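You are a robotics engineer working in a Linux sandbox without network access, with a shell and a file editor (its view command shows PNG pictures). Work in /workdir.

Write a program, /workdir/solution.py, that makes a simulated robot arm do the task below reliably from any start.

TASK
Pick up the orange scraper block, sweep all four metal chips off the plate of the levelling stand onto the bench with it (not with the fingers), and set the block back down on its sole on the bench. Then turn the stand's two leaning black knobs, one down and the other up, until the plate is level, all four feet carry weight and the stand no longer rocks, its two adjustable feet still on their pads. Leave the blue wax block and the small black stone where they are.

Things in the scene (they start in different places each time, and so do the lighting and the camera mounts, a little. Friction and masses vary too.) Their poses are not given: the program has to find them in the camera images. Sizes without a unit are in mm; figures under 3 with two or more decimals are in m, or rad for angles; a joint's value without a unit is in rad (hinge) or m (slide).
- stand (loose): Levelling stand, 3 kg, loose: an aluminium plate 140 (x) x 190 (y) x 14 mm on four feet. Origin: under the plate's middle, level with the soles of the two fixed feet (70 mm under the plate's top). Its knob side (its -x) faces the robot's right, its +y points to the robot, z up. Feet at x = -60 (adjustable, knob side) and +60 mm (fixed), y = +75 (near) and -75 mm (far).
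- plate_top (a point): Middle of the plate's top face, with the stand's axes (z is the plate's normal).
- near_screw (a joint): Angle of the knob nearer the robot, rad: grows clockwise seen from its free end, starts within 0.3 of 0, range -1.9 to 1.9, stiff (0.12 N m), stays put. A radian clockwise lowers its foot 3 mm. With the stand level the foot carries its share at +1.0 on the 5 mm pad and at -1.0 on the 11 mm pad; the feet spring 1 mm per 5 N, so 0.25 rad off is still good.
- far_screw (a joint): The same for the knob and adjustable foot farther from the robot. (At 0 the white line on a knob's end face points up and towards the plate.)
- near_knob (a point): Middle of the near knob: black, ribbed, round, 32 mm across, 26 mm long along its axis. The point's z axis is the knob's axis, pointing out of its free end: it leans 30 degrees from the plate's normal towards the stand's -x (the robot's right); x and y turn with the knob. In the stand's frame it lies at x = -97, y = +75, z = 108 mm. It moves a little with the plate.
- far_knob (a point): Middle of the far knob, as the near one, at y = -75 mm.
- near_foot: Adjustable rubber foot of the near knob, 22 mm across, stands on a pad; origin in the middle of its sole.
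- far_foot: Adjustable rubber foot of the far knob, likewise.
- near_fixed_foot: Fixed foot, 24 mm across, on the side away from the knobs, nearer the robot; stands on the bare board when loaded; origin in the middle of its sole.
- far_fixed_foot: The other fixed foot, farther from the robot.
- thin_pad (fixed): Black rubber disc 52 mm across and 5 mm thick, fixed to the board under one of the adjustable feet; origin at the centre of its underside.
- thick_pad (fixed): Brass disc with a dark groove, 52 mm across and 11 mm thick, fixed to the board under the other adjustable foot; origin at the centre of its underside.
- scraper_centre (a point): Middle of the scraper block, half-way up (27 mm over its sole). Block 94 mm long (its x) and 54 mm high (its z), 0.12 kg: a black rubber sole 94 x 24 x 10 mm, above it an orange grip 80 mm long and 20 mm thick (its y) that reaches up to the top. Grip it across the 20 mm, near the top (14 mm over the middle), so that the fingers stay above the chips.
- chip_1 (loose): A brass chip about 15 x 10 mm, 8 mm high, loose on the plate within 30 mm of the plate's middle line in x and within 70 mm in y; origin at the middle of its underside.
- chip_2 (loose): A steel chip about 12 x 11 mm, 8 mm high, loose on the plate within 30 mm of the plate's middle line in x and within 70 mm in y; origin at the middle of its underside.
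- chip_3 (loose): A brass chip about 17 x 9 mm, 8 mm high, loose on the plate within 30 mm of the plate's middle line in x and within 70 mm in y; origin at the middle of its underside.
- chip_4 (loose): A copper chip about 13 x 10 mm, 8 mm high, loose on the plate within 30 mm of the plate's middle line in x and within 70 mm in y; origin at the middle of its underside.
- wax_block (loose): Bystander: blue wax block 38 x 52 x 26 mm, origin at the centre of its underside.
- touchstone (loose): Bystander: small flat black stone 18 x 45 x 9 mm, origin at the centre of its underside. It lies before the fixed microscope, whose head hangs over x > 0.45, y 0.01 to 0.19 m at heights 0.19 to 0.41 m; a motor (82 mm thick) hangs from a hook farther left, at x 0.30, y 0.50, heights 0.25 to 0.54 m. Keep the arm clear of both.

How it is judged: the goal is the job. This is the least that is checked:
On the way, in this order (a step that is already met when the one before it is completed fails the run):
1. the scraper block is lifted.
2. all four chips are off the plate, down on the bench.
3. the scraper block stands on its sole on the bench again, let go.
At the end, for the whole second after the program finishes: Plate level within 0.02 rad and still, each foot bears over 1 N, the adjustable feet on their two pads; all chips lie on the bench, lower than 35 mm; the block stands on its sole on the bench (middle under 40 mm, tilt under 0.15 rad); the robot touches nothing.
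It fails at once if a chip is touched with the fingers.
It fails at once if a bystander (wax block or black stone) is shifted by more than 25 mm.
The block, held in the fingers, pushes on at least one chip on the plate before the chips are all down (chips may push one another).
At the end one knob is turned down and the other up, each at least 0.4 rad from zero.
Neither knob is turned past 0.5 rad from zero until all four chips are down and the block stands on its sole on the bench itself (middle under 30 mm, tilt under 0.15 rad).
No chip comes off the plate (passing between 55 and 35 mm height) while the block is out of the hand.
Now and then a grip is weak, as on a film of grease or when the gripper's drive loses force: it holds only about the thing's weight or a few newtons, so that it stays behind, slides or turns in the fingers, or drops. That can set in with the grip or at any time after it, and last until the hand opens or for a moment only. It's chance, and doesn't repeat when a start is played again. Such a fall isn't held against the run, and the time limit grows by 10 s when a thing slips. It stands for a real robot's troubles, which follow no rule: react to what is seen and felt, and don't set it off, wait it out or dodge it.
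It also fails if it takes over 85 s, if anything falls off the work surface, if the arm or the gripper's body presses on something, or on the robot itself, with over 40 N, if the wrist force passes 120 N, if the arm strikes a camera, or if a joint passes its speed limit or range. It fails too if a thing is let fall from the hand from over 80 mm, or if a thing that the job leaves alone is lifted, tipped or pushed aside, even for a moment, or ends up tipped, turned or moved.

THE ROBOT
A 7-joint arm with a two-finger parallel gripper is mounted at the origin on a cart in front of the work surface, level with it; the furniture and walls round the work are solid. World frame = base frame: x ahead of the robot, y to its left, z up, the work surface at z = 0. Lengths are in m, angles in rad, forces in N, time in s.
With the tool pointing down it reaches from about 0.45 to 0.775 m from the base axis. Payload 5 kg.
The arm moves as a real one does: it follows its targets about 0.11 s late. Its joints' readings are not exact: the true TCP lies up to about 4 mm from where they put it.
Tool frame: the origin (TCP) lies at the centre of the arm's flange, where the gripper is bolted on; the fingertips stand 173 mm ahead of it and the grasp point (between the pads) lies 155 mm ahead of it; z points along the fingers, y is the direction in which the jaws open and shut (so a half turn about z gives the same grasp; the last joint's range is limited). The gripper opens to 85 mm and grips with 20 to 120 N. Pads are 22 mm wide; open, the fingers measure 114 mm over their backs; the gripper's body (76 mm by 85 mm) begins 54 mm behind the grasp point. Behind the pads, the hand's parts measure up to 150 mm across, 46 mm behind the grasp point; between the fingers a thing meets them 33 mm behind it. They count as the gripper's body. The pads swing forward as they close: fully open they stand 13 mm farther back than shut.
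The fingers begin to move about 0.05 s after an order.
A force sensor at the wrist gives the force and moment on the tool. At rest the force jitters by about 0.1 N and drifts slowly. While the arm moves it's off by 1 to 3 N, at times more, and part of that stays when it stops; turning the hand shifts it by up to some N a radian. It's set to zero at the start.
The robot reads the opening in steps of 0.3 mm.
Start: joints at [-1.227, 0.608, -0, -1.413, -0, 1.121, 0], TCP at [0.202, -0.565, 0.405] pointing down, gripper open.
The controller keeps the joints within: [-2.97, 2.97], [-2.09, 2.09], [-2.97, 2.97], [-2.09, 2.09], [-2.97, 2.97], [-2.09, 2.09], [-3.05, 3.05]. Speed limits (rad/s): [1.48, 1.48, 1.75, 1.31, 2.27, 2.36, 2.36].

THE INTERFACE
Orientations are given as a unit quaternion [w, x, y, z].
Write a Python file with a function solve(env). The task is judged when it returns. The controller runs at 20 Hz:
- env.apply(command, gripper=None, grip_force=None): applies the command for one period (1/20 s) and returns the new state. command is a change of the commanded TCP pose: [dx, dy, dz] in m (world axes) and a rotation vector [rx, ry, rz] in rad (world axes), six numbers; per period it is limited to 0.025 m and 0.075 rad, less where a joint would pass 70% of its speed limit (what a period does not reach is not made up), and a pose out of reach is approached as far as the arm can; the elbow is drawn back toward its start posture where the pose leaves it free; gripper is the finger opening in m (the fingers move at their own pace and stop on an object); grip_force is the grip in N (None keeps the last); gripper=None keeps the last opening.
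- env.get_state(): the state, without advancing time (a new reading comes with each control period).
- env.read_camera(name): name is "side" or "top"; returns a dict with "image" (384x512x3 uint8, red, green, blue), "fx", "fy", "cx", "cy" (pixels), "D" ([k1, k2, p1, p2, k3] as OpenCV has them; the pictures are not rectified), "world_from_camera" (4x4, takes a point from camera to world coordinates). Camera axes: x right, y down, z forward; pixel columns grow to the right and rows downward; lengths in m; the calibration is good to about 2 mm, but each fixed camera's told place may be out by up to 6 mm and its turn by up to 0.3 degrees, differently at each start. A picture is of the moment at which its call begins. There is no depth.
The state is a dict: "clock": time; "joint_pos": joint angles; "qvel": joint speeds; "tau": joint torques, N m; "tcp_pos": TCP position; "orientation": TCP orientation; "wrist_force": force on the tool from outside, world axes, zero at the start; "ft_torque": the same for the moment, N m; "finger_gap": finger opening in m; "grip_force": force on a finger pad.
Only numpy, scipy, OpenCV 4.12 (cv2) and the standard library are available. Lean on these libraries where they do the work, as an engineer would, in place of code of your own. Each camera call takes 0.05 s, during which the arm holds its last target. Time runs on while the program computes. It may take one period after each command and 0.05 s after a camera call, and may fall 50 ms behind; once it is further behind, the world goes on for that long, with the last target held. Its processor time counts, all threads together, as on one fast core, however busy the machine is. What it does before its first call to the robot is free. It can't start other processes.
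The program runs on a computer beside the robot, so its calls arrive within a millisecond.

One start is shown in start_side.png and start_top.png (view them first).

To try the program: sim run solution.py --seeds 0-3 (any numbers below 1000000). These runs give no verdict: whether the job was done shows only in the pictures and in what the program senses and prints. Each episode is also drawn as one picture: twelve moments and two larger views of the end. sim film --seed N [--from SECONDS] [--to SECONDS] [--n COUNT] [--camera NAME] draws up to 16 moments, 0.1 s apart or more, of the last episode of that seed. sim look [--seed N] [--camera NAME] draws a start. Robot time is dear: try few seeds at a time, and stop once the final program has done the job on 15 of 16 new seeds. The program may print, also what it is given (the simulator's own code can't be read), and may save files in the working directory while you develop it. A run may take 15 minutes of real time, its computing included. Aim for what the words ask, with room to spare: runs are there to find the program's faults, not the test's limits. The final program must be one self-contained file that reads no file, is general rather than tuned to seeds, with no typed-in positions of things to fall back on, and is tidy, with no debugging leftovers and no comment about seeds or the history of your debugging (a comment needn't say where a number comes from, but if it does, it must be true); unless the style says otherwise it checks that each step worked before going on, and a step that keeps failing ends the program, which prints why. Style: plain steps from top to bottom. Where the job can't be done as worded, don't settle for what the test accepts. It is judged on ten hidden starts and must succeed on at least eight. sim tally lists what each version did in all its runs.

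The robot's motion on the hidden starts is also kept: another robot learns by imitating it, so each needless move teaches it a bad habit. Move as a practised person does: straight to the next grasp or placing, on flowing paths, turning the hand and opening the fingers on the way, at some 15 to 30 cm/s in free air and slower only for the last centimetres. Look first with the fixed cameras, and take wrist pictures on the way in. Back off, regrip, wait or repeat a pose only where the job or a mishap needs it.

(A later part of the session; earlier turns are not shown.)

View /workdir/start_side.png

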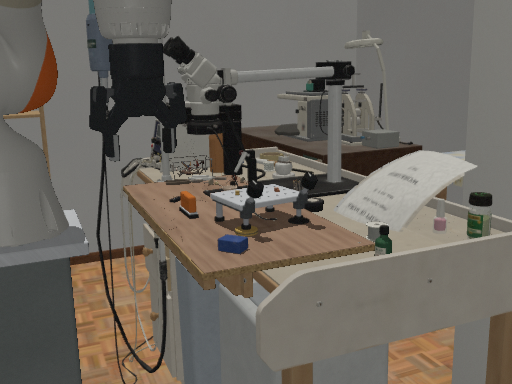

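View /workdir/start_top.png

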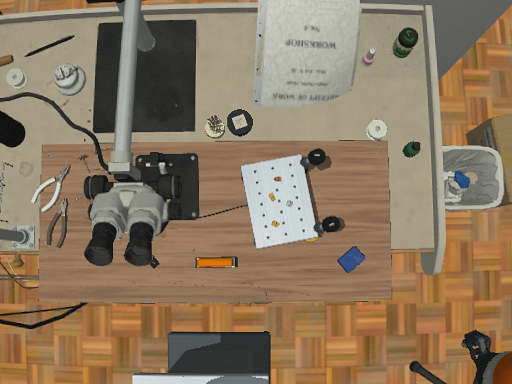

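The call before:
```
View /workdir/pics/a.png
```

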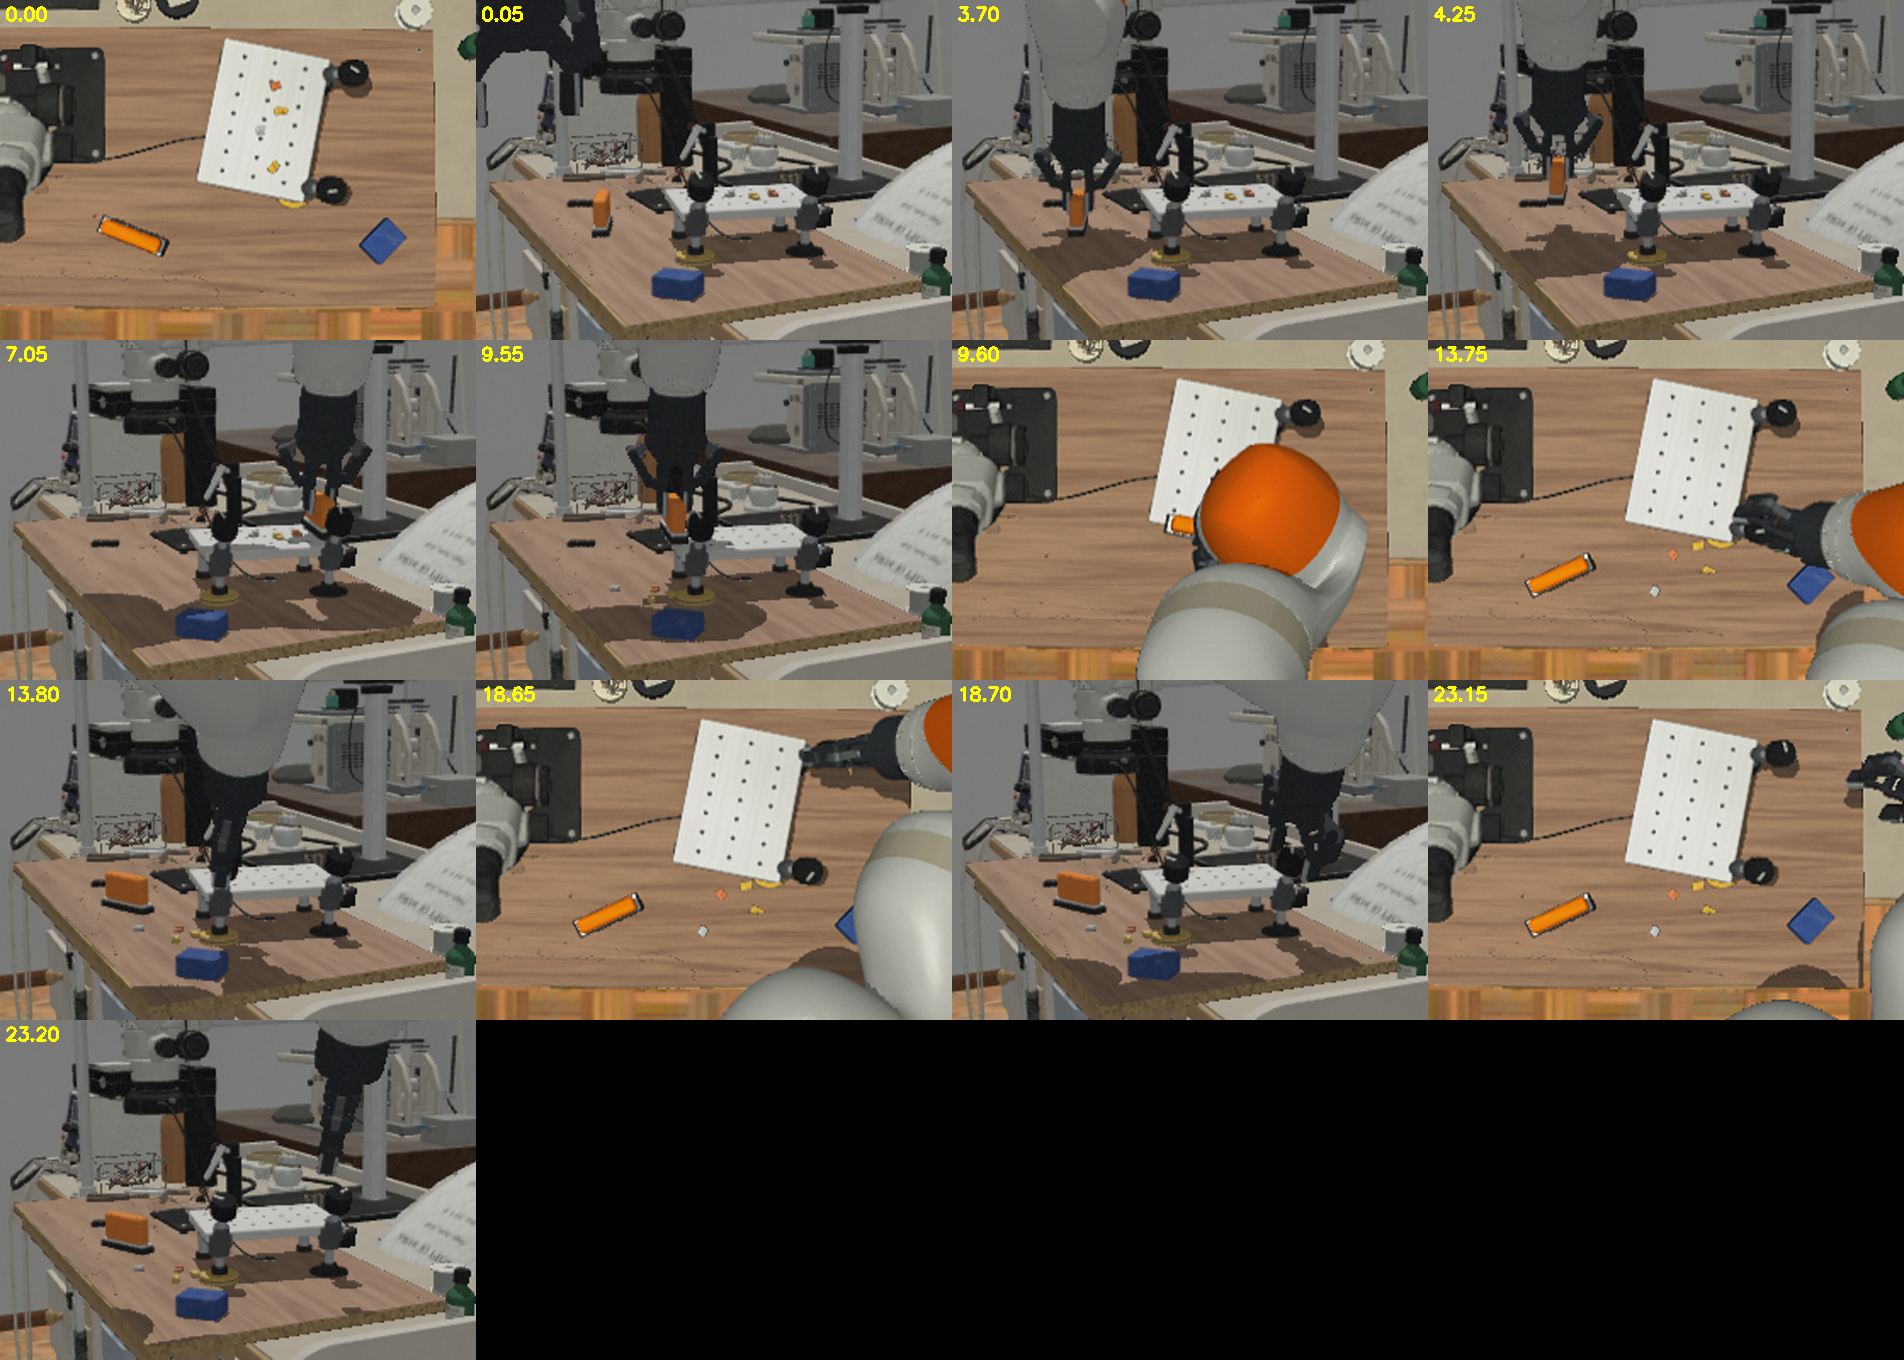

